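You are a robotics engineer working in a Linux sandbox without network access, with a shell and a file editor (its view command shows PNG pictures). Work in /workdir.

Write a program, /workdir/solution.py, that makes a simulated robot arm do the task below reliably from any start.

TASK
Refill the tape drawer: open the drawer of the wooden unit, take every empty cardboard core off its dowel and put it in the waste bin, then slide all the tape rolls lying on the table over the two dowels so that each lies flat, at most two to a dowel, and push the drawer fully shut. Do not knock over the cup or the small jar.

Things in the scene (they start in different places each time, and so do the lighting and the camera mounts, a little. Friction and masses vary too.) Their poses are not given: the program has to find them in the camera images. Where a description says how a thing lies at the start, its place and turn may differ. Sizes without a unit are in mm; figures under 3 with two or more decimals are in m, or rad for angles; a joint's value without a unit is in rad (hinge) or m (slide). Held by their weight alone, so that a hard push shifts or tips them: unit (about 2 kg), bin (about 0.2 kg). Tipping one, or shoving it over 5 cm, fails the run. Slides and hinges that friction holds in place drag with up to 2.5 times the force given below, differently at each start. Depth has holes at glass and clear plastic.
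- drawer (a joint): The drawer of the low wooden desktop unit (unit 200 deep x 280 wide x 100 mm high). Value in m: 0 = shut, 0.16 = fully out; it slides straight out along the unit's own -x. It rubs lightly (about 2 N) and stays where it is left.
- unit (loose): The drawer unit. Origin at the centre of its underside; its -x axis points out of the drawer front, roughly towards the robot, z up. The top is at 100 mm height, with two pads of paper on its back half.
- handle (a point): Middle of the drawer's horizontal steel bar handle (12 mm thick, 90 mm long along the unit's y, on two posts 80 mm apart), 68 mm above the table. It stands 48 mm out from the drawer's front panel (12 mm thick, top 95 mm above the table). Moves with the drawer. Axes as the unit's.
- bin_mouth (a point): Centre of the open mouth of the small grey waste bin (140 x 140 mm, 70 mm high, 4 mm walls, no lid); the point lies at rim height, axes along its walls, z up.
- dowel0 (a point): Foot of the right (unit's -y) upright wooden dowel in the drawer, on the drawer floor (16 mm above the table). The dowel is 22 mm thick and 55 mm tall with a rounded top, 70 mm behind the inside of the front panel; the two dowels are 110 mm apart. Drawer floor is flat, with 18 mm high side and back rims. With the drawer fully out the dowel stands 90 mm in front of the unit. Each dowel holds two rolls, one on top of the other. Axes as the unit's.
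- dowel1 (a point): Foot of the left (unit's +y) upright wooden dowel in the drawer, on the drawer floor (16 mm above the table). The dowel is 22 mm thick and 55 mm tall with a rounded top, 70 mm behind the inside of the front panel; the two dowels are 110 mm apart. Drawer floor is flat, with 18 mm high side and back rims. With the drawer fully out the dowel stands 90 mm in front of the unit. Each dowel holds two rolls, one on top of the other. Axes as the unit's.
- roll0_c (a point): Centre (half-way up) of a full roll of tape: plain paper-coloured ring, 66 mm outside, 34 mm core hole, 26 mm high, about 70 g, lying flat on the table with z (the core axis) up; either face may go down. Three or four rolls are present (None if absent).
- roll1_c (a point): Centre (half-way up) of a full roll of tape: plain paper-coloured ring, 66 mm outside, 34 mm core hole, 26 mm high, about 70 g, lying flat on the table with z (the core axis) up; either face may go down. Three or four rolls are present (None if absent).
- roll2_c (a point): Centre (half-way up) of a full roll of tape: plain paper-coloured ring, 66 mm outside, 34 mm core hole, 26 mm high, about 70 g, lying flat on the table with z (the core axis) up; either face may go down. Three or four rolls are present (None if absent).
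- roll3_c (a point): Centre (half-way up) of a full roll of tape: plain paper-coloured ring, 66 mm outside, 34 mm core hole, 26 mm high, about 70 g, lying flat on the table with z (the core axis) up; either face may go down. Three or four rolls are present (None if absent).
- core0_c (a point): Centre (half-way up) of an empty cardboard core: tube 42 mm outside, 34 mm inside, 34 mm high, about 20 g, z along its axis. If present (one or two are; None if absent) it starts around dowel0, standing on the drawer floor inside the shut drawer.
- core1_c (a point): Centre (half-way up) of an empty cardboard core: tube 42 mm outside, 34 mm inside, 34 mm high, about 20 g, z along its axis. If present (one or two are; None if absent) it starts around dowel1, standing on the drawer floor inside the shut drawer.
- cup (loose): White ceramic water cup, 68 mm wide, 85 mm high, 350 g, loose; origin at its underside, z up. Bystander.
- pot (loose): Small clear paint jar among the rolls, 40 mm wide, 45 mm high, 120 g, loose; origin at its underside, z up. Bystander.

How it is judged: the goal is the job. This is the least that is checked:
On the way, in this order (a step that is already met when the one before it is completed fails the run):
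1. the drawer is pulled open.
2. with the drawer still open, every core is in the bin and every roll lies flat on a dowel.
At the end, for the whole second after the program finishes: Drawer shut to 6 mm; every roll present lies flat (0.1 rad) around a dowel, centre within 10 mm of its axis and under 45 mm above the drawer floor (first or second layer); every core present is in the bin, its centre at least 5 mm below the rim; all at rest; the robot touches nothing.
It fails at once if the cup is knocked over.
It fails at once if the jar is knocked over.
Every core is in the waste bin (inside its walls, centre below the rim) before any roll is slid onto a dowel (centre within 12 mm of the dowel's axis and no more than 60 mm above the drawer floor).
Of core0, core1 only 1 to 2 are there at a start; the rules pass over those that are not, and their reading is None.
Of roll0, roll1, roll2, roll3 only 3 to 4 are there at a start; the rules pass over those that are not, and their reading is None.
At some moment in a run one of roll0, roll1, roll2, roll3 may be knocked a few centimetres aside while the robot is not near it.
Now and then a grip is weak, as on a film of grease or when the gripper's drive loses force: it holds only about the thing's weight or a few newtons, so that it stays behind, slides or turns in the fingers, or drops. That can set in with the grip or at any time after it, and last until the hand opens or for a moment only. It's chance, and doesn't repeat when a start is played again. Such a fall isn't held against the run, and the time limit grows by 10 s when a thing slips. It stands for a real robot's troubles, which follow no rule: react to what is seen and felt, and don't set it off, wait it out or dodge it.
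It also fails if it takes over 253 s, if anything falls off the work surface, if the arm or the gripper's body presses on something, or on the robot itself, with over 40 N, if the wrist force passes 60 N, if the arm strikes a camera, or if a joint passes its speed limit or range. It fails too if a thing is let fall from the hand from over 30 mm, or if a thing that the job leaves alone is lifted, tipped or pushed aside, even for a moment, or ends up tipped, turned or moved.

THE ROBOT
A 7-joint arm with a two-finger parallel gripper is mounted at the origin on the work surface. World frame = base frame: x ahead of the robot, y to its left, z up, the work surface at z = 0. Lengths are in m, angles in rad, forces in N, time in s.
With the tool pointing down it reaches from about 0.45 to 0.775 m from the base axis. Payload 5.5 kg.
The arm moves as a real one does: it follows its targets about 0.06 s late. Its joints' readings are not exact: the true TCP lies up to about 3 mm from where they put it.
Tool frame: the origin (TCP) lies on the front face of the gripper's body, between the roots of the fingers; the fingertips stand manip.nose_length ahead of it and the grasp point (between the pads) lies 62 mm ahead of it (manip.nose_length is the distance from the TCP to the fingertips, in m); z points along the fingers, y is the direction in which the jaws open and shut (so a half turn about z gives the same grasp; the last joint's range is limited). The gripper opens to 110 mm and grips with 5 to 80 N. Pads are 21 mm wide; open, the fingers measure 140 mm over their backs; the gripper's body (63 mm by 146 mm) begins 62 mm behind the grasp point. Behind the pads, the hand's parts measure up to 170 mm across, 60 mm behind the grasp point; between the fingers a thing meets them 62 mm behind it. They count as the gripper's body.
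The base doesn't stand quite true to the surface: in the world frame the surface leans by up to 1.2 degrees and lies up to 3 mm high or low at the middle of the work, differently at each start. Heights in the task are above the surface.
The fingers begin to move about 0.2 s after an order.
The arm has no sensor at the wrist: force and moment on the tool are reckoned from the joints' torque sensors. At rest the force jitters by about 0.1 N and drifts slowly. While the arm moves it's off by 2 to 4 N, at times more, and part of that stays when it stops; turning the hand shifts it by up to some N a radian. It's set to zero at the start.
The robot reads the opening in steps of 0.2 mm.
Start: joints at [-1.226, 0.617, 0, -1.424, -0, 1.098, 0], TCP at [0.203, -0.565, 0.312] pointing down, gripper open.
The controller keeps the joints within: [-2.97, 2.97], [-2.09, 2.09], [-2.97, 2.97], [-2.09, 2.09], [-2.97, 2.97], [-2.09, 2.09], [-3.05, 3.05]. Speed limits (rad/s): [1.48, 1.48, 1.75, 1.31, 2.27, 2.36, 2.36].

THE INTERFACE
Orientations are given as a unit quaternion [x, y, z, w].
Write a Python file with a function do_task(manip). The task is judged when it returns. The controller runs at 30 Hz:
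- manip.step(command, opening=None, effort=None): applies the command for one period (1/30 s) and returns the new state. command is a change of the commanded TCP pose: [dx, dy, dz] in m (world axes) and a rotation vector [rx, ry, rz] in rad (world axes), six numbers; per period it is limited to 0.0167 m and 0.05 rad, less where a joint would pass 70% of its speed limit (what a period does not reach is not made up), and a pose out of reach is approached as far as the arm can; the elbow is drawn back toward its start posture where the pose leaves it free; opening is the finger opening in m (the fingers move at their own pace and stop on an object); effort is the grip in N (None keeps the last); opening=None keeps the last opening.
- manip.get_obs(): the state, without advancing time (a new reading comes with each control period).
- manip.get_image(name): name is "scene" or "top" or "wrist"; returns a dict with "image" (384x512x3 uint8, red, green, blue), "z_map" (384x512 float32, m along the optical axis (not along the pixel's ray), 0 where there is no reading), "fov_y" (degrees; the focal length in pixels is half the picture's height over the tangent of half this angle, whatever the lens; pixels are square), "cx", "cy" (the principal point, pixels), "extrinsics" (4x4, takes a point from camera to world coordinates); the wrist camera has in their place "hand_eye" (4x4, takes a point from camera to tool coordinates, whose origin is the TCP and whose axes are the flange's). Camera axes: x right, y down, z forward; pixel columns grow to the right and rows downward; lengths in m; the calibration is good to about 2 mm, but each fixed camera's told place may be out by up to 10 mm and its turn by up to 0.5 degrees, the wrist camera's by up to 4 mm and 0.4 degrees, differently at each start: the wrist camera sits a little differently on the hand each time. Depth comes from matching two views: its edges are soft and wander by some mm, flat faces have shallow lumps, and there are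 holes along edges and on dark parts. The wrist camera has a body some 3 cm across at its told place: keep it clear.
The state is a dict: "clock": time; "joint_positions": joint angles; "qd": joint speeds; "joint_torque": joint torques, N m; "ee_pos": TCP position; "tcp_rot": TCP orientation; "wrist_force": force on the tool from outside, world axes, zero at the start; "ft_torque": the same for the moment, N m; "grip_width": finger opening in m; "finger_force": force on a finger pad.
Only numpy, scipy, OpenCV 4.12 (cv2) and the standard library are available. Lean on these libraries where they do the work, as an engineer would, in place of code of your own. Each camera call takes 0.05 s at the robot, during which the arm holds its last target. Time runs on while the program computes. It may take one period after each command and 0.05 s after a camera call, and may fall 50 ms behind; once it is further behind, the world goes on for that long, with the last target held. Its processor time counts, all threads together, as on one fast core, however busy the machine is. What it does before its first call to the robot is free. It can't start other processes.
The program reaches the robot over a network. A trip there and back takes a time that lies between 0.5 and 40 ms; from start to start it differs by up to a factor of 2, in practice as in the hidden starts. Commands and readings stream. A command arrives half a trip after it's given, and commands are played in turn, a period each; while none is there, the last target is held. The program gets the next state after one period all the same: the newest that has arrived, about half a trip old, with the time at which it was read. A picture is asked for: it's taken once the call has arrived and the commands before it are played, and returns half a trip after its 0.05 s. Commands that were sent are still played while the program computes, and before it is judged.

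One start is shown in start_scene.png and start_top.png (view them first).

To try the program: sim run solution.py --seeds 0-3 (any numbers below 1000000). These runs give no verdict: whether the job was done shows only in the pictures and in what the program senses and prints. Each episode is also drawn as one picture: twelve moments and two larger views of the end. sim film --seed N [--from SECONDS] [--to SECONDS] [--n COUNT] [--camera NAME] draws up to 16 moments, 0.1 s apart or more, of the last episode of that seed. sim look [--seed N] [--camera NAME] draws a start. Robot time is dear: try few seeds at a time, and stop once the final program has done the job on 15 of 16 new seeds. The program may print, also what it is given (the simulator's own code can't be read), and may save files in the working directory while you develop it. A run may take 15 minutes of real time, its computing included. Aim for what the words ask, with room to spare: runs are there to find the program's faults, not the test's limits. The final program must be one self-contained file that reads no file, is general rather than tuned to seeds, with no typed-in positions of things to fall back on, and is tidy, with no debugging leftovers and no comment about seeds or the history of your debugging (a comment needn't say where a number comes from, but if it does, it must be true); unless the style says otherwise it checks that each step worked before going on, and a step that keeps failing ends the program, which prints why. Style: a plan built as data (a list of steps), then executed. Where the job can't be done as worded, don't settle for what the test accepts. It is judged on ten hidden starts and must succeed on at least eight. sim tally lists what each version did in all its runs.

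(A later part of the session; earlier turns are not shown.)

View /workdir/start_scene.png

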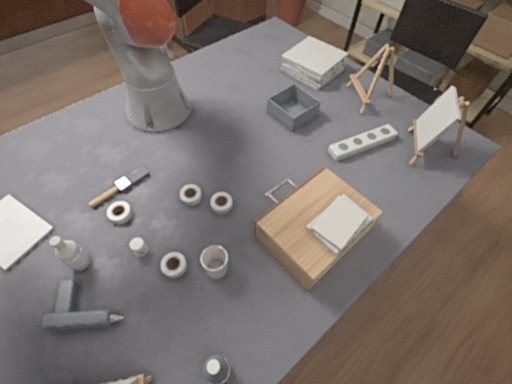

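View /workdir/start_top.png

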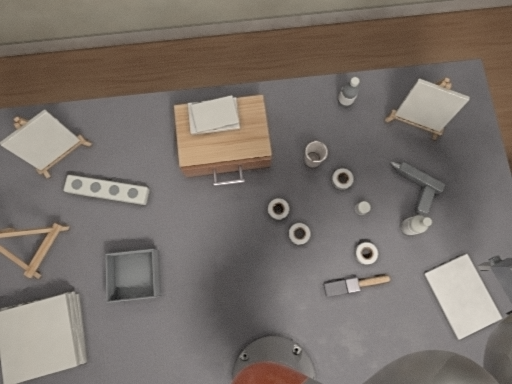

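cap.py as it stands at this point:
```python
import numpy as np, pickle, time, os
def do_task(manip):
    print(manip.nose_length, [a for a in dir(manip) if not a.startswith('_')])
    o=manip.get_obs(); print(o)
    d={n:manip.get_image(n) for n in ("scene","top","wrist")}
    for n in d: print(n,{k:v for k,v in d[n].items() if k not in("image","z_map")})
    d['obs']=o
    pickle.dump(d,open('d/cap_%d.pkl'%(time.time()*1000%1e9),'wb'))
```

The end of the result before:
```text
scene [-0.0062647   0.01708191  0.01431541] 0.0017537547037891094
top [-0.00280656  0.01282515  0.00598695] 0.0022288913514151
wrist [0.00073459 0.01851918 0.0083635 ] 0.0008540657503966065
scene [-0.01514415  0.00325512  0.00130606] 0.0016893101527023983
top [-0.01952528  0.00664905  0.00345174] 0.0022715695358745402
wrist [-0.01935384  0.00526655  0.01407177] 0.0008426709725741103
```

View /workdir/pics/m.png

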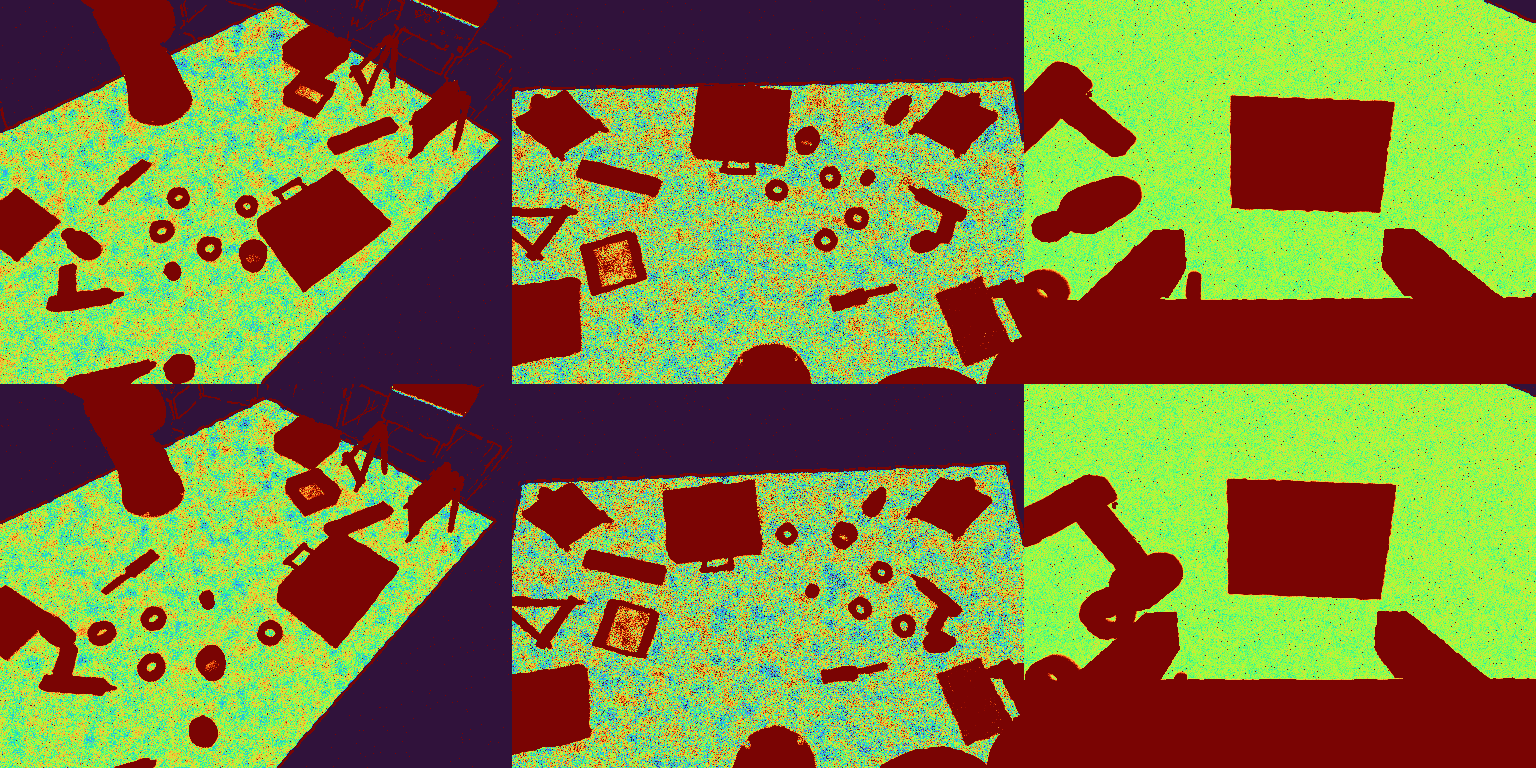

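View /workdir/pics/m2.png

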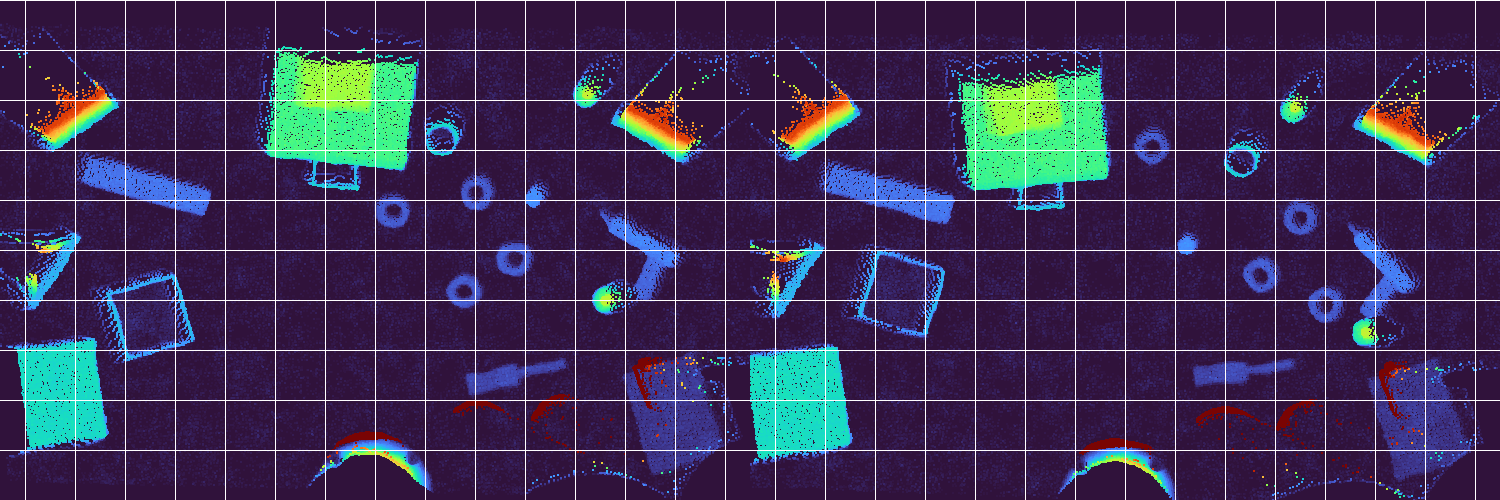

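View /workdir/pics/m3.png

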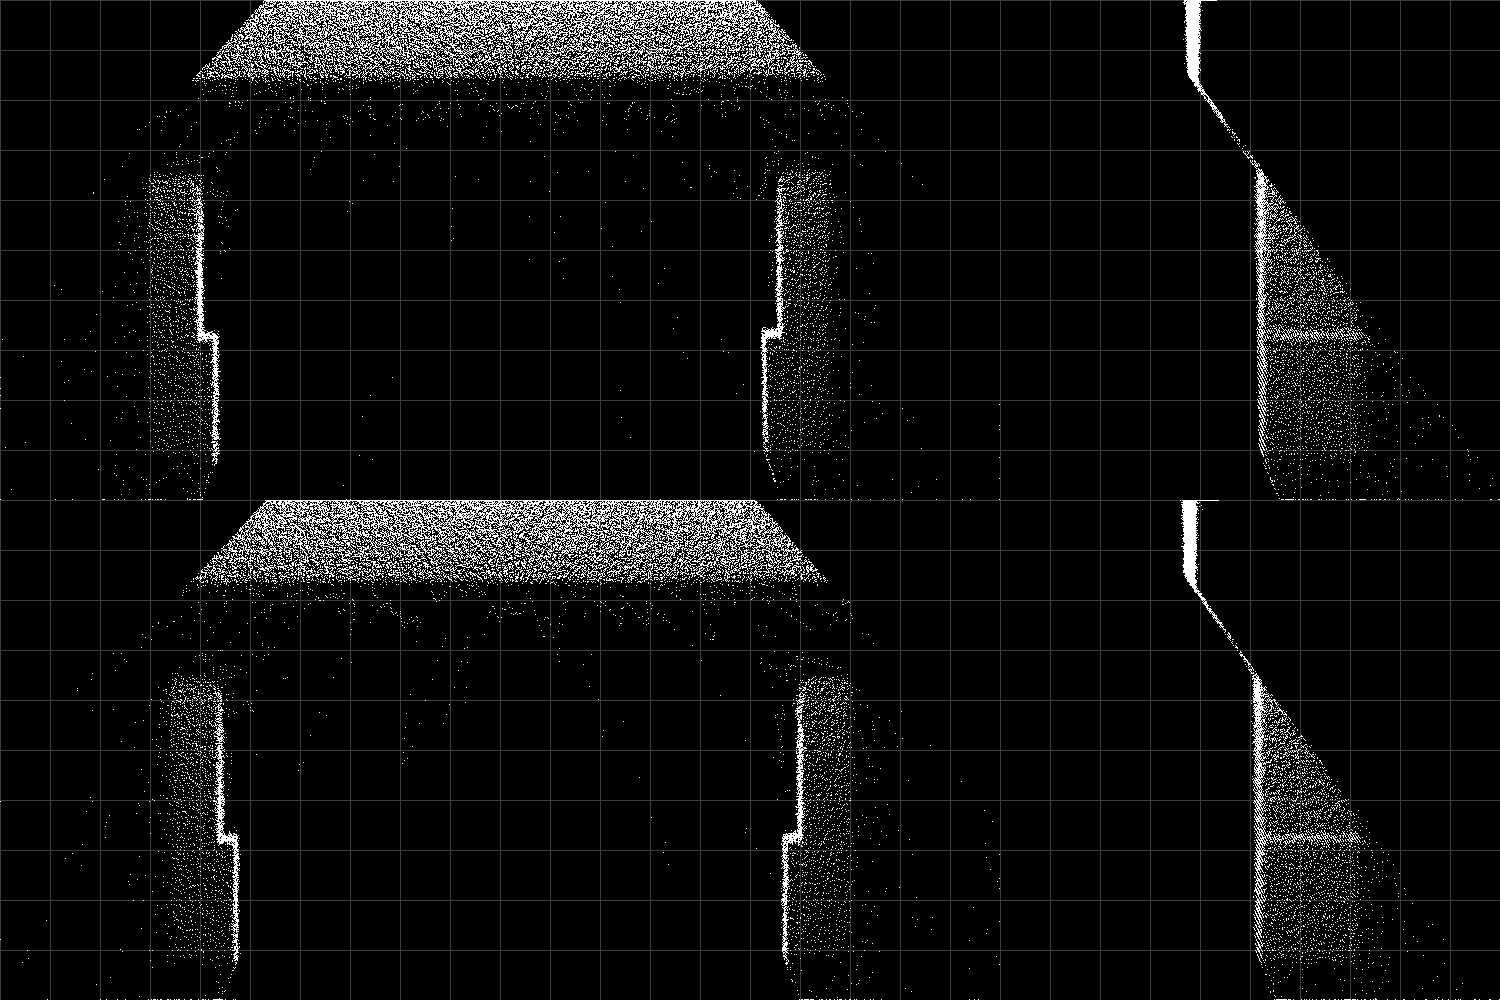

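```bash
cd /workdir; cat > base.py <<'E'
from collections import namedtuple
from dataclasses import dataclass

import cv2
import numpy as np
from scipy import ndimage
from scipy.optimize import least_squares
from scipy.spatial.transform import Rotation

cv2.setNumThreads(1)

RATE = 30.0
UP = np.array([0.0, 0.0, 1.0])
GRASP_DEPTH = 0.062
PAD_HALF = 0.0105
PAD_ROOT = 0.050
JOINT_SPEEDS = np.array([1.48, 1.48, 1.31, 2.36, 2.36])

class Failed(Exception):
    pass

def heading(yaw):
    return np.array([np.cos(yaw), np.sin(yaw), 0.0])

def bearing(p):
    return float(np.arctan2(p[1], p[0]))

def at_height(p, z):
    return np.array([p[0], p[1], z])

def pose(p, yaw, pitch=0.0, roll=0.0):
    return np.array([*p, yaw, pitch, roll])

def hand_rotation(q):
    return Rotation.from_euler("ZYX", [q[3], np.pi + q[4], q[5]])

def joint_estimate(path):
    wrist = path[:, :3] - 0.272 * Rotation.from_euler("ZYX", path[:, 3:] + [0, np.pi, 0]).apply(UP)
    r, z = np.hypot(wrist[:, 0], wrist[:, 1]), wrist[:, 2] - 0.36
    elbow = np.arccos(np.clip((r * r + z * z - 0.42 ** 2 - 0.4 ** 2) / (2 * 0.42 * 0.4), -1, 1))
    shoulder = np.arctan2(r, z) - np.arctan2(0.4 * np.sin(elbow), 0.42 + 0.4 * np.cos(elbow))
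    base = np.arctan2(wrist[:, 1], wrist[:, 0])
    return np.c_[base, shoulder, elbow, shoulder + elbow, path[:, 3] - base]

class Arm:
    def __init__(self, manip):
        self.manip = manip
        self.obs = manip.get_obs()
        self.lean, self.origin = Rotation.identity(), np.zeros(3)
        self.target = np.zeros(6)
        self.target[3] = self.obs["joint_positions"][0]
        self.target = self.measured()

    def set_table(self, lean, origin):
        self.lean, self.origin = lean, origin
        self.target = self.measured()

    def tool(self):
        rot = self.lean.inv() * Rotation.from_quat(self.obs["tcp_rot"])
        return rot, self.lean.inv().apply(self.obs["ee_pos"] - self.origin)

    def measured(self):
        rot, tcp = self.tool()
        yaw, pitch, roll = (rot * Rotation.from_euler("y", np.pi)).as_euler("ZYX")
        yaw += 2 * np.pi * np.round((self.target[3] - yaw) / (2 * np.pi))
        return pose(tcp + rot.apply(GRASP_DEPTH * UP), yaw, pitch, -roll)

    def send(self, q):
        old, new = hand_rotation(self.target), hand_rotation(q)
        shift = q[:3] - self.target[:3] - (new.apply(UP) - old.apply(UP)) * GRASP_DEPTH
        turn = (new * old.inv()).as_rotvec()
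        self.obs = self.manip.step(np.r_[self.lean.apply(shift), self.lean.apply(turn)])
        self.target = np.array(q)

    def wait(self, seconds, **grip):
        for _ in range(round(seconds * RATE)):
            self.obs = self.manip.step(np.zeros(6), **grip)

    def move(self, *poses, speed=0.35, stop=None, trim=True):
        knots = np.array([self.target, *poses])
        path = np.vstack([np.linspace(a, b, 16)[:-1] for a, b in zip(knots, knots[1:])] + [knots[-1]])
        step = np.diff(path, axis=0)
        dt = np.max([np.linalg.norm(step[:, :3], axis=1) / speed,
                     np.linalg.norm(step[:, 3:], axis=1) / 1.3,
                     (abs(np.diff(joint_estimate(path), axis=0)) / (0.6 * JOINT_SPEEDS)).max(1)], axis=0)
        t = np.r_[0, np.cumsum(dt + 1e-6)]
        ramp = 9
        ticks = np.arange(-ramp, t[-1] * RATE + ramp + 1) / RATE
        window = np.hanning(ramp + 2)[1:-1]
        track = np.array([np.convolve(np.interp(ticks, t, c), window / window.sum(), "valid") for c in path.T]).T
        for q in track[1:]:
            self.send(q)
            if stop and stop():
                self.wait(0.2)
                return False
        self.wait(0.17)
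        if trim:
            goal, now = self.target, self.measured()
            print('err', np.round((goal-now)*1000,1), self.obs['clock'])
            if np.linalg.norm((goal - now) * [1, 1, 1, .2, .2, .2]) > 0.001:
                self.target = now
                return self.move(goal, speed=speed, stop=stop, trim=False)
        return True

def camera_points(shot):
    depth = shot["z_map"]
    focal = depth.shape[0] / 2 / np.tan(np.radians(shot["fov_y"]) / 2)
    v, u = np.indices(depth.shape, dtype=np.float32)
    return np.dstack([(u - shot["cx"]) / focal * depth, (v - shot["cy"]) / focal * depth, depth])
E
cat > rec.py <<'E'

import pickle as _pk, time as _tm, traceback as _tb
class _Rec:
    def __init__(s,m): s.m=m; s.nose_length=m.nose_length; s.shots=[]; s.log=[]
    def get_obs(s): return s.m.get_obs()
    def step(s,c,**k):
        o=s.m.step(c,**k); s.log.append(o); return o
    def get_image(s,n):
        d=s.m.get_image(n); s.shots.append((n,d,s.m.get_obs())); return d
_do=do_task
def do_task(manip):
    r=_Rec(manip)
    key='%.5f'%0
    try: _do(r)
    except Exception: print(_tb.format_exc())
    top=[d for n,d,o in r.shots if n=='top'][0]
    name='d/run_%06d.pkl'%(abs(top['extrinsics'][0,3])*1e7%1e6)
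    print('saved',name)
    with open(name,'wb') as f: _pk.dump((r.shots,r.log),f)
E
cat > ex.py <<'E'

def do_task(manip):
    arm=Arm(manip)
    manip.get_image('top');manip.get_image('scene');manip.get_image('wrist')
    print(arm.target)
    def look(p,yaw):
        arm.move(pose(p,yaw)); manip.get_image('wrist'); print('F',arm.obs['wrist_force'],arm.obs['joint_positions'].round(2))
    look((.5,-.22,.28),-.4)
    look((.6,.1,.28),0)
    look((.6,.1,.2),np.pi/2)
    look((.6,.1,.2),2.9)
    look((.6,.1,.2),-np.pi/2)
    look((.4,.4,.25),.7)
E
cat base.py ex.py rec.py > t.py; sim run t.py --seeds 2-3
```

```text
seed 2: ran (14.67 s)
  peaks (forces smoothed over 0.04 s; joint_speed as a share of its limit): {'wrist_N': 4.43, 'joint_speed': 0.52}
  printed:
    [ 2.02826486e-01 -5.64679472e-01  2.49505827e-01 -1.22595162e+00
     -1.56262504e-03  5.14818246e-06]
    err [ 0. -0.  0.  0. -0.  0.] 2.0083
    F [-0.5875347  -0.15411506 -1.26886811] [-0.58  0.48  0.22 -1.57 -0.11  1.1   0.07]
    err [ 0. -0.  0.  0.  0. -0.] 3.5417
    F [ 0.78967062 -0.07118988  0.44883272] [ 0.01  0.62  0.25 -1.36 -0.16  1.18  0.27]
    err [0.  0.  0.  0.1 0.  0.1] 5.3417
    F [-1.99361381  0.79825493  0.79217806] [-0.07  0.72  0.37 -1.43 -0.28  1.04 -1.22]
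    err [0.  0.  0.  0.  0.1 0. ] 6.9417
    F [-1.48492452 -0.32075328  0.15731343] [-0.11  0.73  0.43 -1.43 -0.33  1.05 -2.51]
    err [ 0.   0.  -0.   0.1  0.   0. ] 10.975
    F [ 0.67164322 -1.07233955  0.23503485] [ 0.43  0.73 -0.42 -1.43  0.32  1.04  1.52]
    err [ 0.  -0.  -0.   0.   0.1  0. ] 13.3083
    F [-0.79438437  0.23065213 -0.20902506] [ 0.65  0.55  0.19 -1.54 -0.12  1.06  0.17]
    saved d/run_973333.pkl
seed 3: ran (14.67 s)
  peaks (forces smoothed over 0.04 s; joint_speed as a share of its limit): {'wrist_N': 4.45, 'joint_speed': 0.52}
  printed:
    [ 2.02818055e-01 -5.64689783e-01  2.49507249e-01 -1.22601856e+00
     -1.59170064e-03 -2.80827943e-05]
    err [ 0.  -0.   0.  -0.  -0.1 -0. ] 2.0167
    F [-0.7486831  -1.80787408 -1.32399353] [-0.58  0.48  0.22 -1.57 -0.11  1.1   0.07]
    err [ 0.  -0.   0.  -0.1 -0.  -0. ] 3.55
    F [-2.22074746 -1.38328427 -1.25707022] [ 0.01  0.62  0.25 -1.36 -0.16  1.18  0.27]
    err [ 0.  0.  0.  0.  0. -0.] 5.3417
    F [-1.06037632 -1.49245048 -1.17156996] [-0.07  0.72  0.37 -1.43 -0.28  1.04 -1.22]
    err [ 0. -0. -0. -0. -0. -0.] 6.9417
    F [-1.17034524 -2.02417775  0.16412603] [-0.11  0.73  0.43 -1.43 -0.33  1.05 -2.51]
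    err [ 0.  0. -0. -0.  0. -0.] 10.9667
    F [ 0.24356043 -1.10759019 -1.12347394] [ 0.43  0.73 -0.42 -1.43  0.32  1.04  1.52]
    err [ 0. -0.  0. -0. -0. -0.] 13.3
    F [-1.71095271 -1.28376456 -1.3686114 ] [ 0.65  0.55  0.19 -1.54 -0.12  1.06  0.17]
    saved d/run_901649.pkl
seed 2 drawn, picture: /workdir/pics/film_4_2.png
seed 3 drawn, picture: /workdir/pics/film_4_3.png
2 run
```

```bash
cd /workdir; cat > v.py <<'E'
import pickle,glob
from base import *
def W(d,o):
    P=camera_points(d['' ] if 0 else d);T=d['hand_eye'];Pt=P@T[:3,:3].T+T[:3,3]
    return Pt,Pt@Rotation.from_quat(o['tcp_rot']).as_matrix().T+o['ee_pos'],d['z_map']>0
rows=[];r2=[]
for f in sorted(glob.glob('d/run*')):
    S,L=pickle.load(open(f,'rb'))
    rows.append(np.hstack([S[i][1]['image'][...,::-1] for i in (3,4,5)]));rows.append(np.hstack([S[i][1]['image'][...,::-1] for i in (6,7,8)]))
    for i in range(2,9):
        Pt,P,ok=W(*S[i][1:]);p=Pt[ok]*1000
        f_=p[(abs(p[:,1])>50)&(abs(p[:,1])<75)&(p[:,2]>20)&(p[:,2]<80)&(abs(p[:,0])<18)]
        pad=f_[(f_[:,2]>54)&(f_[:,2]<66)&(abs(f_[:,0])<5)]
        yl,yr=np.median(pad[pad[:,1]<0,1]),np.median(pad[pad[:,1]>0,1]);yc=(yl+yr)/2;a=abs(f_[:,1]-yc);w=(yr-yl)/2
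        xs=np.median(f_[(a>w+5)&(a<w+11)&(f_[:,2]>40)&(f_[:,2]<66),0])
        zs=np.median(f_[(a>w+.8)&(a<w+2.2)&(abs(f_[:,2]-49)<7)&(abs(f_[:,0]-xs-9)<6),2])
        ok&=Pt[...,2]>.09;c=np.zeros(3)
        for t in(.025,.01,.005,.003):
            h=P[...,2]-(P[...,0]*c[0]+P[...,1]*c[1]+c[2]);m=ok&(abs(h)<t)
            c=np.linalg.lstsq(np.c_[P[m][:,:2],np.ones(m.sum())],P[m][:,2],rcond=None)[0]
        b=P[ok&(h>.062)&(h<.078)&(P[...,0]<.63)&(P[...,0]>.5)&(abs(P[...,1]-.1)<.1)]
        print('w',round(w,2),'off',np.round([xs+10.5,yc,zs-50],2),'plane',np.round(c[:2]*1000,1),round((c@[.6,.1,1])*1000,1),np.percentile(P[ok&(abs(h-.1)<.004)&(abs(P[...,1]-.1)<.22)][:,:2],[.5],axis=0).round(4)*1000 if i in(4,5,6,7) else '', np.median(h[ok&(abs(h-.1)<.004)]) if i in(4,5,6,7) else '')
        if i in(4,5,6,7):
            im=np.zeros((380,380,3),'u1');k=ok&(h>.01);o=np.argsort(h[k]);q=P[k][o];I=np.clip(((.88-q[:,0])*1000).astype(int),0,379);J=np.clip(((.29-q[:,1])*1000).astype(int),0,379)
            im[I,J]=cv2.applyColorMap(np.clip(h[k][o]*2000,0,255).astype('u1')[None],cv2.COLORMAP_TURBO)[0];r2.append(im)
cv2.imwrite('pics/m.png',np.vstack(rows));cv2.imwrite('pics/m2.png',np.vstack([np.hstack(r2[:4]),np.hstack(r2[4:])]))
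E
python3 v.py
```

View /workdir/pics/m.png

View /workdir/pics/m2.png

```text
w 55.1 off [ 0.59 -0.62 -3.2 ] plane [18.5 13. ] 4.1  
w 55.03 off [ 0.6  -0.69 -3.14] plane [13.4  9.1] 0.2  
w 55.07 off [ 0.55 -0.7  -3.29] plane [12.7  6.3] -0.1 [[ 623.4 -108.6]] 0.10045585641740742
w 55.08 off [ 0.59 -0.6  -3.17] plane [12.9 -0.1] 0.1 [[623.5   9.8]] 0.10024693878819639
w 55.05 off [ 0.56 -0.65 -3.14] plane [18.2 -1.7] 0.1 [[ 620.8 -104.8]] 0.1001916739630201
w 55.08 off [ 0.59 -0.65 -3.11] plane [17.6  7.4] -0.3 [[622.6 -46.5]] 0.10024918360148982
w 55.03 off [ 0.61 -0.66 -3.03] plane [14.2  2.3] -0.2  
w 54.8 off [ 3.54 -1.05 -1.34] plane [-3.1 16.9] 0.3  
w 54.91 off [ 3.57 -1.11 -1.32] plane [-3.6 10.7] -0.9  
w 54.84 off [ 3.51 -0.98 -1.32] plane [-1.   7.6] 1.0 [[542.3 -57.4]] 0.09987264305100015
w 54.83 off [ 3.52 -1.   -1.34] plane [ 2.7 10. ] 1.0 [[551.2   2. ]] 0.09990492097186746
w 54.84 off [ 3.57 -1.06 -1.35] plane [ 1.3 12.6] 1.0 [[549.2 -46.9]] 0.09981351190610499
w 54.8 off [ 3.58 -1.04 -1.23] plane [-5.1 13.4] 0.5 [[543.  -47.2]] 0.0999278481782265
w 54.82 off [ 3.51 -1.09 -1.42] plane [2.9 6.7] 3.1
```

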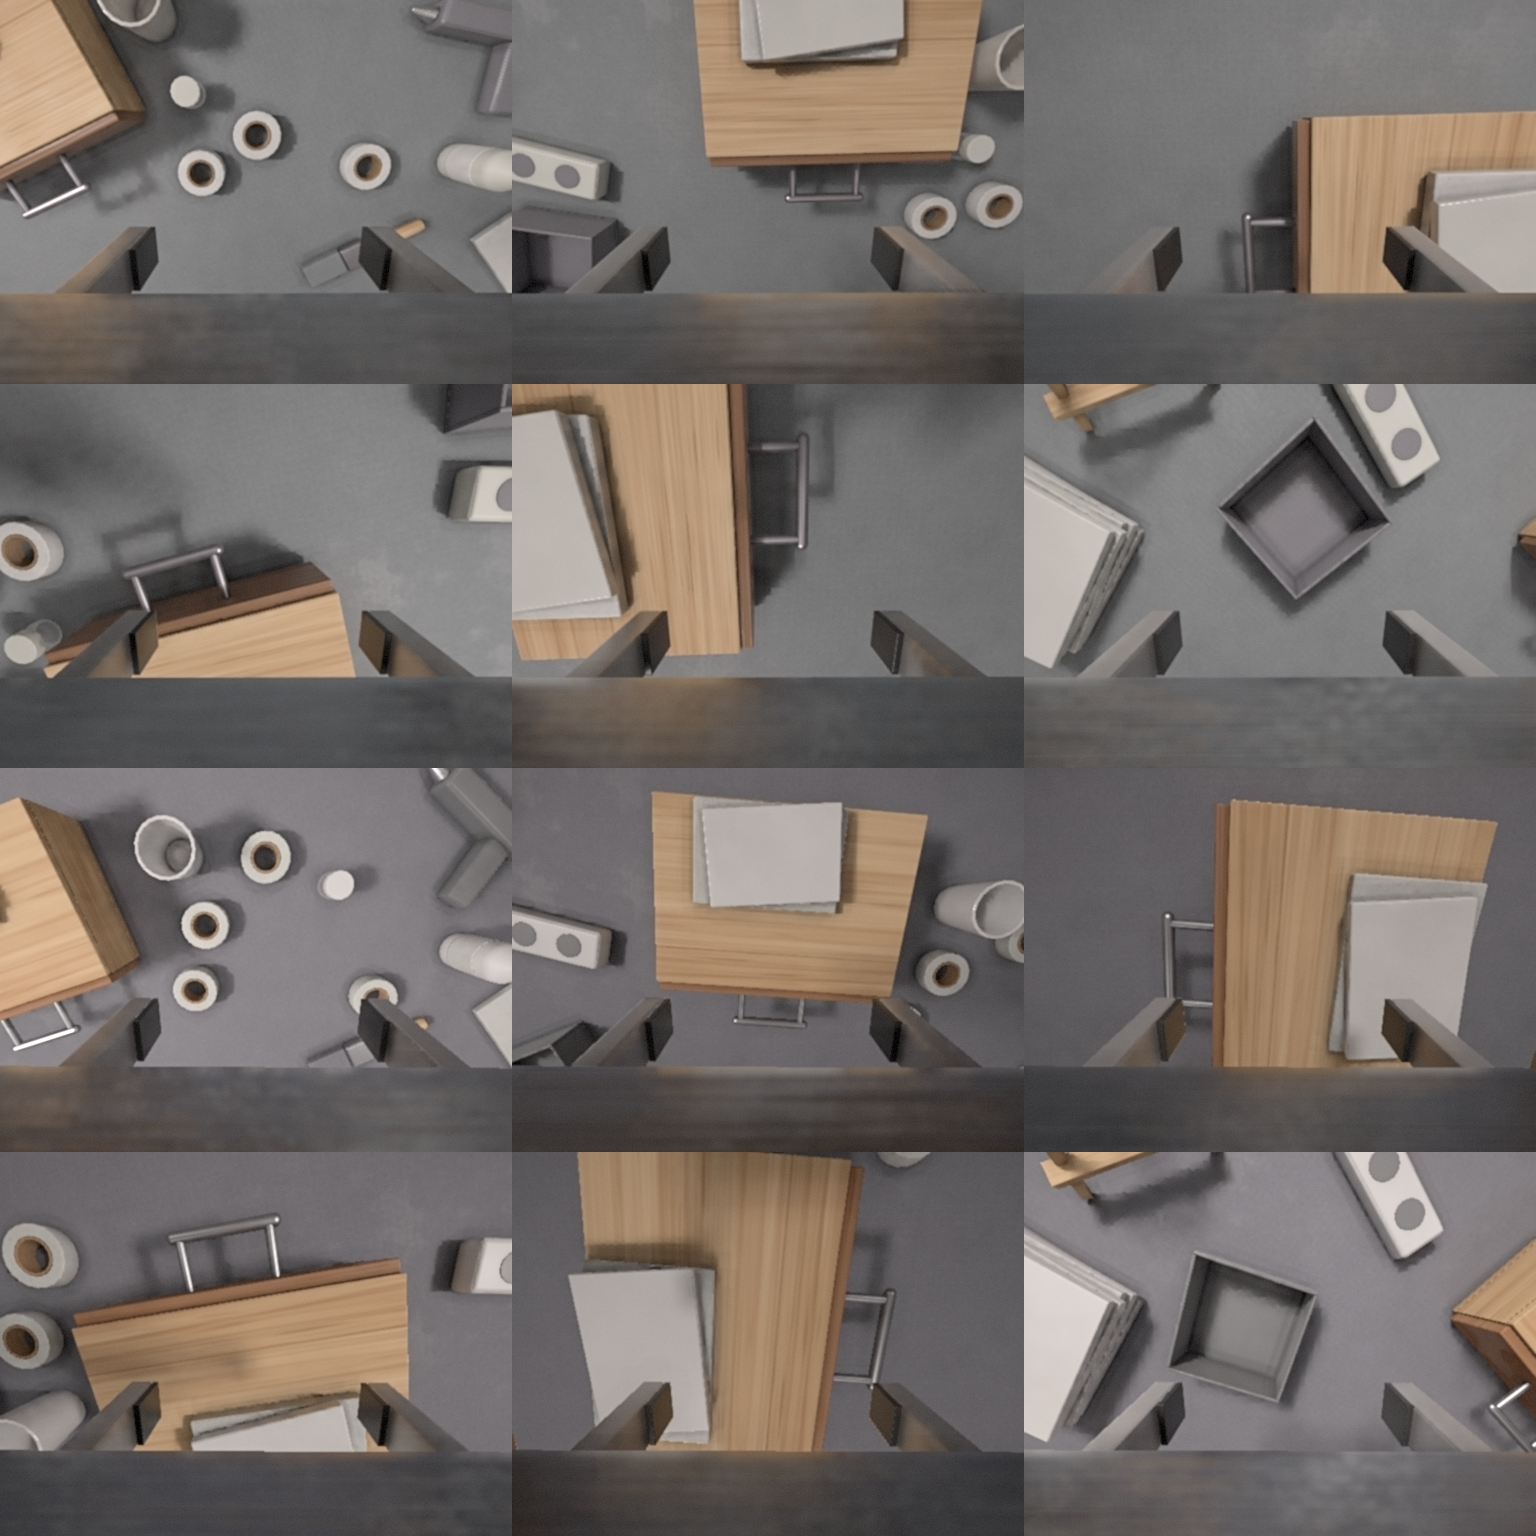

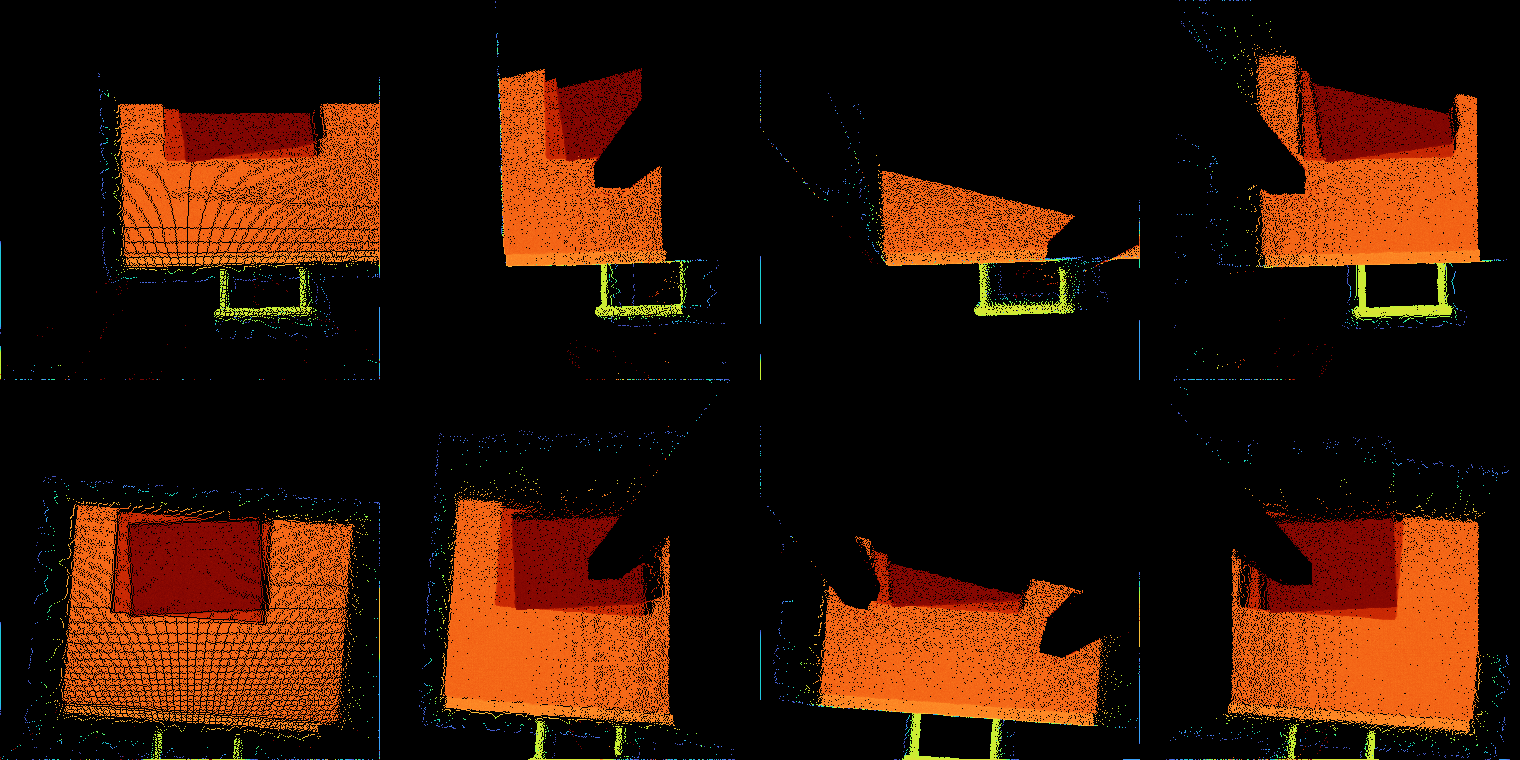

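```bash
cd /workdir; cat > cap.py <<'E'
import pickle
def do_task(manip):
    d={n:manip.get_image(n) for n in ("top","wrist")};d['obs']=manip.get_obs()
    n='d/cap_%06d.pkl'%(abs(d['top']['extrinsics'][0,3])*1e7%1e6)
    pickle.dump(d,open(n,'wb'));print(n)
E
sim run cap.py --seeds 4-21 | grep -E "^seed|d/cap" | paste - - | awk '{print $2,$NF}' | tee caps.txt
cat > v.py <<'E'
import pickle,glob
from base import *
fs=['d/cap_218158748.pkl','d/cap_218158797.pkl']+[l.split()[1] for l in open('caps.txt') if 'pkl' in l]
ims=[]
for f in fs:
    d=pickle.load(open(f,'rb'))['top'];T=d['extrinsics'];P=camera_points(d)@T[:3,:3].T+T[:3,3];ok=d['z_map']>0;c=np.zeros(3)
    for t in(.03,.015,.008,.005):
        h=P[...,2]-(P[...,0]*c[0]+P[...,1]*c[1]+c[2]);m=ok&(abs(h)<t)
        c=np.linalg.lstsq(np.c_[P[m][:,:2],np.ones(m.sum())],P[m][:,2],rcond=None)[0]
    H=np.zeros((165,290));i=((.92-P[ok][:,0])/.004).astype(int);j=((.6-P[ok][:,1])/.004).astype(int);k=(i>=0)&(i<165)&(j>=0)&(j<290)
    np.maximum.at(H,(i[k],j[k]),h[ok][k]);ims.append(cv2.resize(cv2.applyColorMap(np.clip(H*1500,0,255).astype('u1'),cv2.COLORMAP_TURBO),None,fx=1.5,fy=1.5))
cv2.imwrite('pics/m.png',np.vstack([np.hstack(ims[i:i+4]) for i in range(0,20,4)]))
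E
python3 v.py
```

View /workdir/pics/m.png

```text
4: d/cap_027306.pkl
5: d/cap_991302.pkl
6: d/cap_412146.pkl
7: d/cap_713269.pkl
8: d/cap_289733.pkl
9: d/cap_179161.pkl
10: d/cap_423859.pkl
11: d/cap_840965.pkl
12: d/cap_905087.pkl
13: d/cap_370817.pkl
14: d/cap_082183.pkl
15: d/cap_940248.pkl
16: d/cap_004141.pkl
17: d/cap_191609.pkl
18: d/cap_904855.pkl
19: d/cap_106763.pkl
20: d/cap_068108.pkl
21: d/cap_418320.pkl
```

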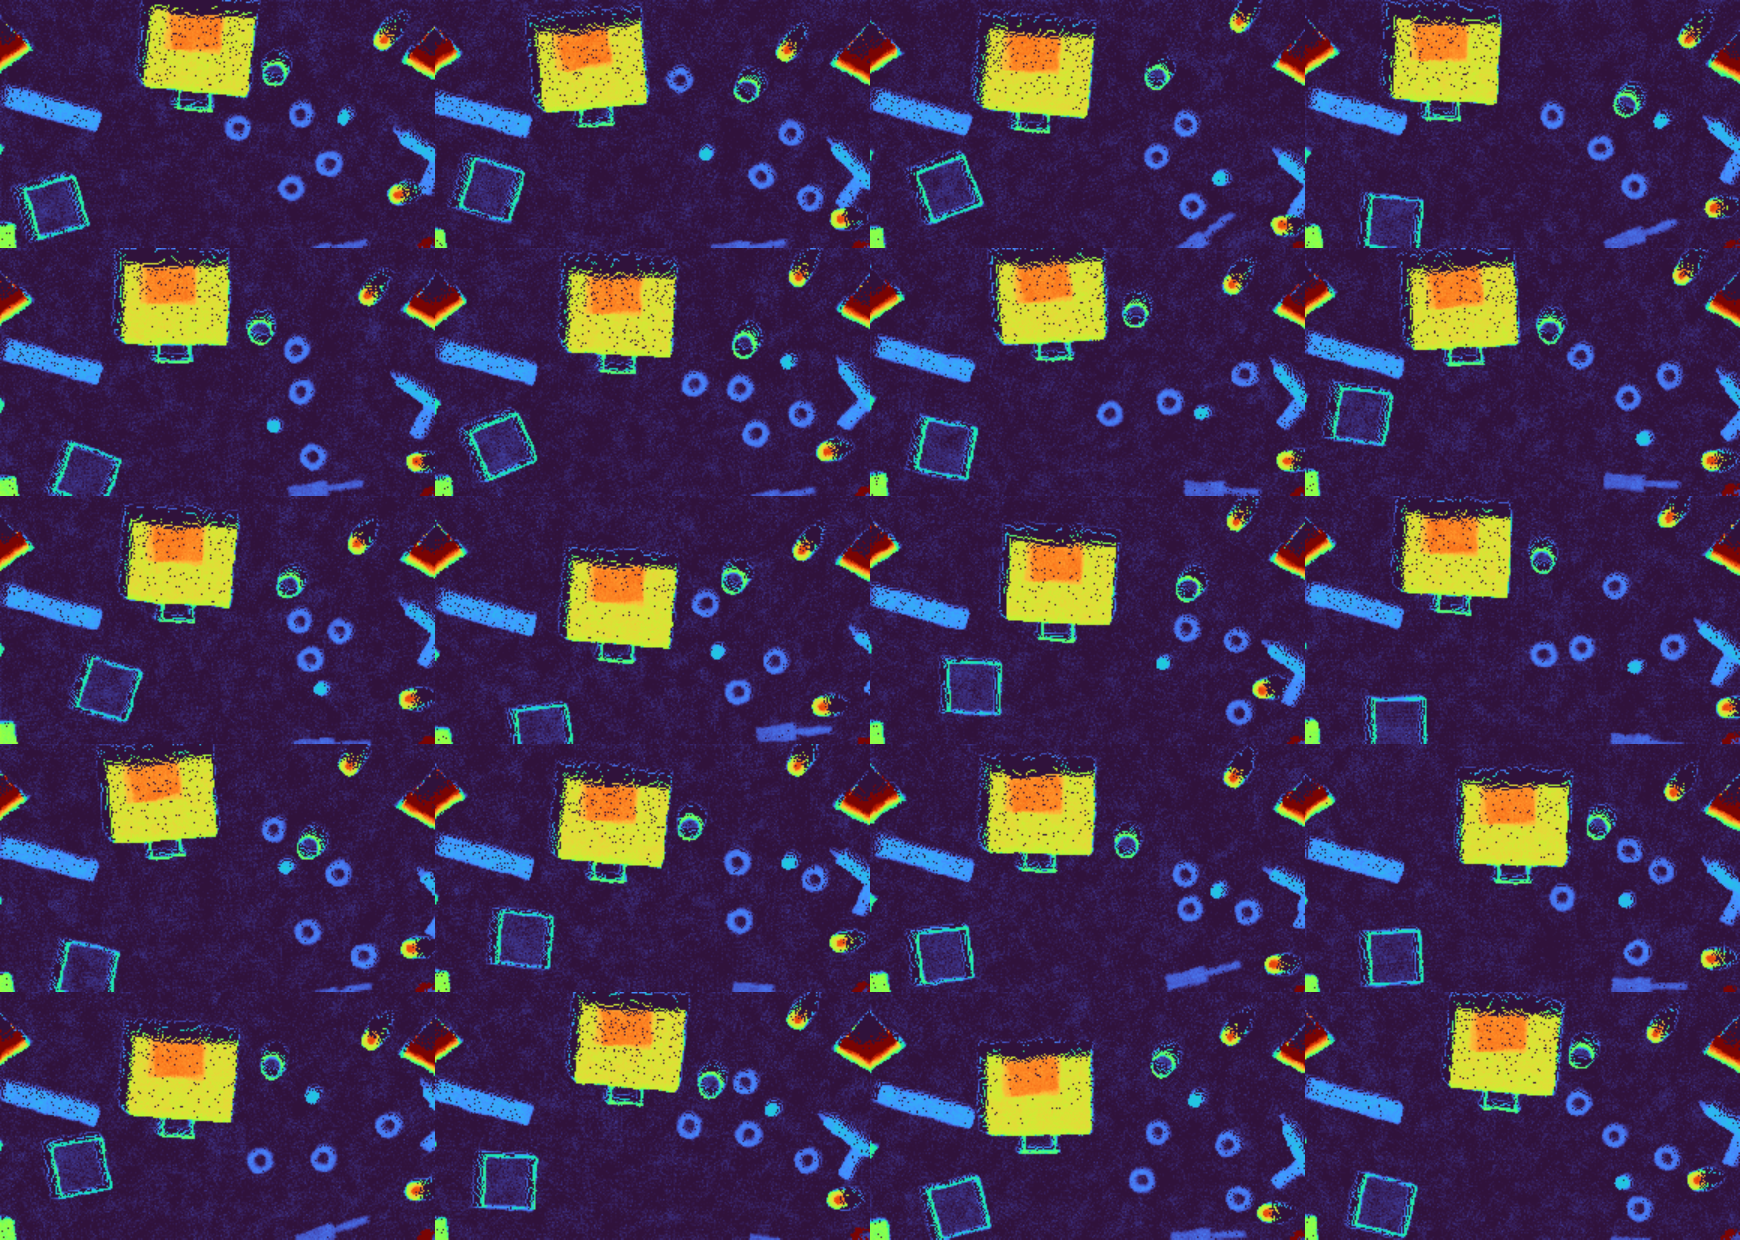

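```bash
cd /workdir; cat > v.py <<'E'
import pickle,glob
from base import *
fs=[(0,'d/cap_218158748.pkl'),(1,'d/cap_218158797.pkl')]+[l.split() for l in open('caps.txt') if 'pkl' in l]
ims=[]
for s,f in fs:
    d=pickle.load(open(f,'rb'))['top'];T=d['extrinsics'];P=camera_points(d)@T[:3,:3].T+T[:3,3];ok=d['z_map']>0;c=np.zeros(3)
    for t in(.03,.015,.008,.005):
        h=P[...,2]-(P[...,0]*c[0]+P[...,1]*c[1]+c[2]);m=ok&(abs(h)<t)
        c=np.linalg.lstsq(np.c_[P[m][:,:2],np.ones(m.sum())],P[m][:,2],rcond=None)[0]
    m=ok&(h>.092)&(h<.14)&(P[...,0]>.45)&(abs(P[...,1]-.13)<.28)
    m=cv2.morphologyEx(cv2.morphologyEx(m.astype('u1'),cv2.MORPH_CLOSE,np.ones((3,3))),cv2.MORPH_OPEN,np.ones((5,5)))
    n,l,st,_=cv2.connectedComponentsWithStats(m);k=1+st[1:,4].argmax();p=P[(l==k)&ok&(h>.092)][:,:2].astype('f4')
    ce,sz,a=cv2.minAreaRect(p);a=np.radians((a+45)%90-45);R=np.array([[np.cos(a),-np.sin(a)],[np.sin(a),np.cos(a)]])
    u=(p-ce)@R;fx=np.percentile(u[:,0],.5);yc=np.percentile(u[:,1],[1,99]).mean()
    q=(P[ok][:,:2]-ce)@R-[fx,yc];hh=h[ok]
    print(s,np.round(ce+R@[fx-.048,yc],3),round(np.degrees(a),1),np.round(sz,3))
    H=np.zeros((90,140));i=((.08-q[:,0])/.004).astype(int);j=((.28-q[:,1])/.004).astype(int);k=(i>=0)&(i<90)&(j>=0)&(j<140)
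    np.maximum.at(H,(i[k],j[k]),hh[k]);im=cv2.resize(cv2.applyColorMap(np.clip(H*1500,0,255).astype('u1'),cv2.COLORMAP_TURBO),None,fx=3,fy=3)
    cv2.rectangle(im,(105,60),(315,180),(255,255,255),1);cv2.putText(im,str(s),(5,20),0,.7,(255,255,255),2);ims.append(im)
cv2.imwrite('pics/m.png',np.vstack([np.hstack(ims[i:i+4]) for i in range(0,20,4)]))
E
python3 v.py
```

View /workdir/pics/m.png

```text
0 [0.631 0.082] -5.7 [0.276 0.211]
1 [0.588 0.168] 5.4 [0.222 0.278]
4: [0.574 0.166] -5.4 [0.28  0.218]
5: [0.605 0.228] -2.6 [0.276 0.218]
6: [0.618 0.131] -0.2 [0.278 0.218]
7: [0.59  0.112] -3.5 [0.277 0.22 ]
8: [0.625 0.109] 2.6 [0.218 0.276]
9: [0.61  0.169] 2.6 [0.217 0.278]
10: [0.588 0.126] -4.3 [0.277 0.22 ]
11: [0.481 0.117] -5.4 [0.278 0.214]
12: [0.537 0.1  ] -3.7 [0.279 0.221]
13: [0.612 0.202] -3.3 [0.282 0.22 ]
14: [0.619 0.157] 3.9 [0.218 0.275]
15: [0.558 0.135] -5.0 [0.279 0.217]
16: [0.583 0.146] -1.5 [0.277 0.213]
17: [0.554 0.043] -1.4 [0.275 0.215]
18: [0.537 0.124] -4.6 [0.28  0.219]
19: [0.621 0.095] -5.6 [0.278 0.225]
20: [0.495 0.147] 0.8 [0.212 0.276]
21: [0.609 0.08 ] -4.8 [0.276 0.222]
```

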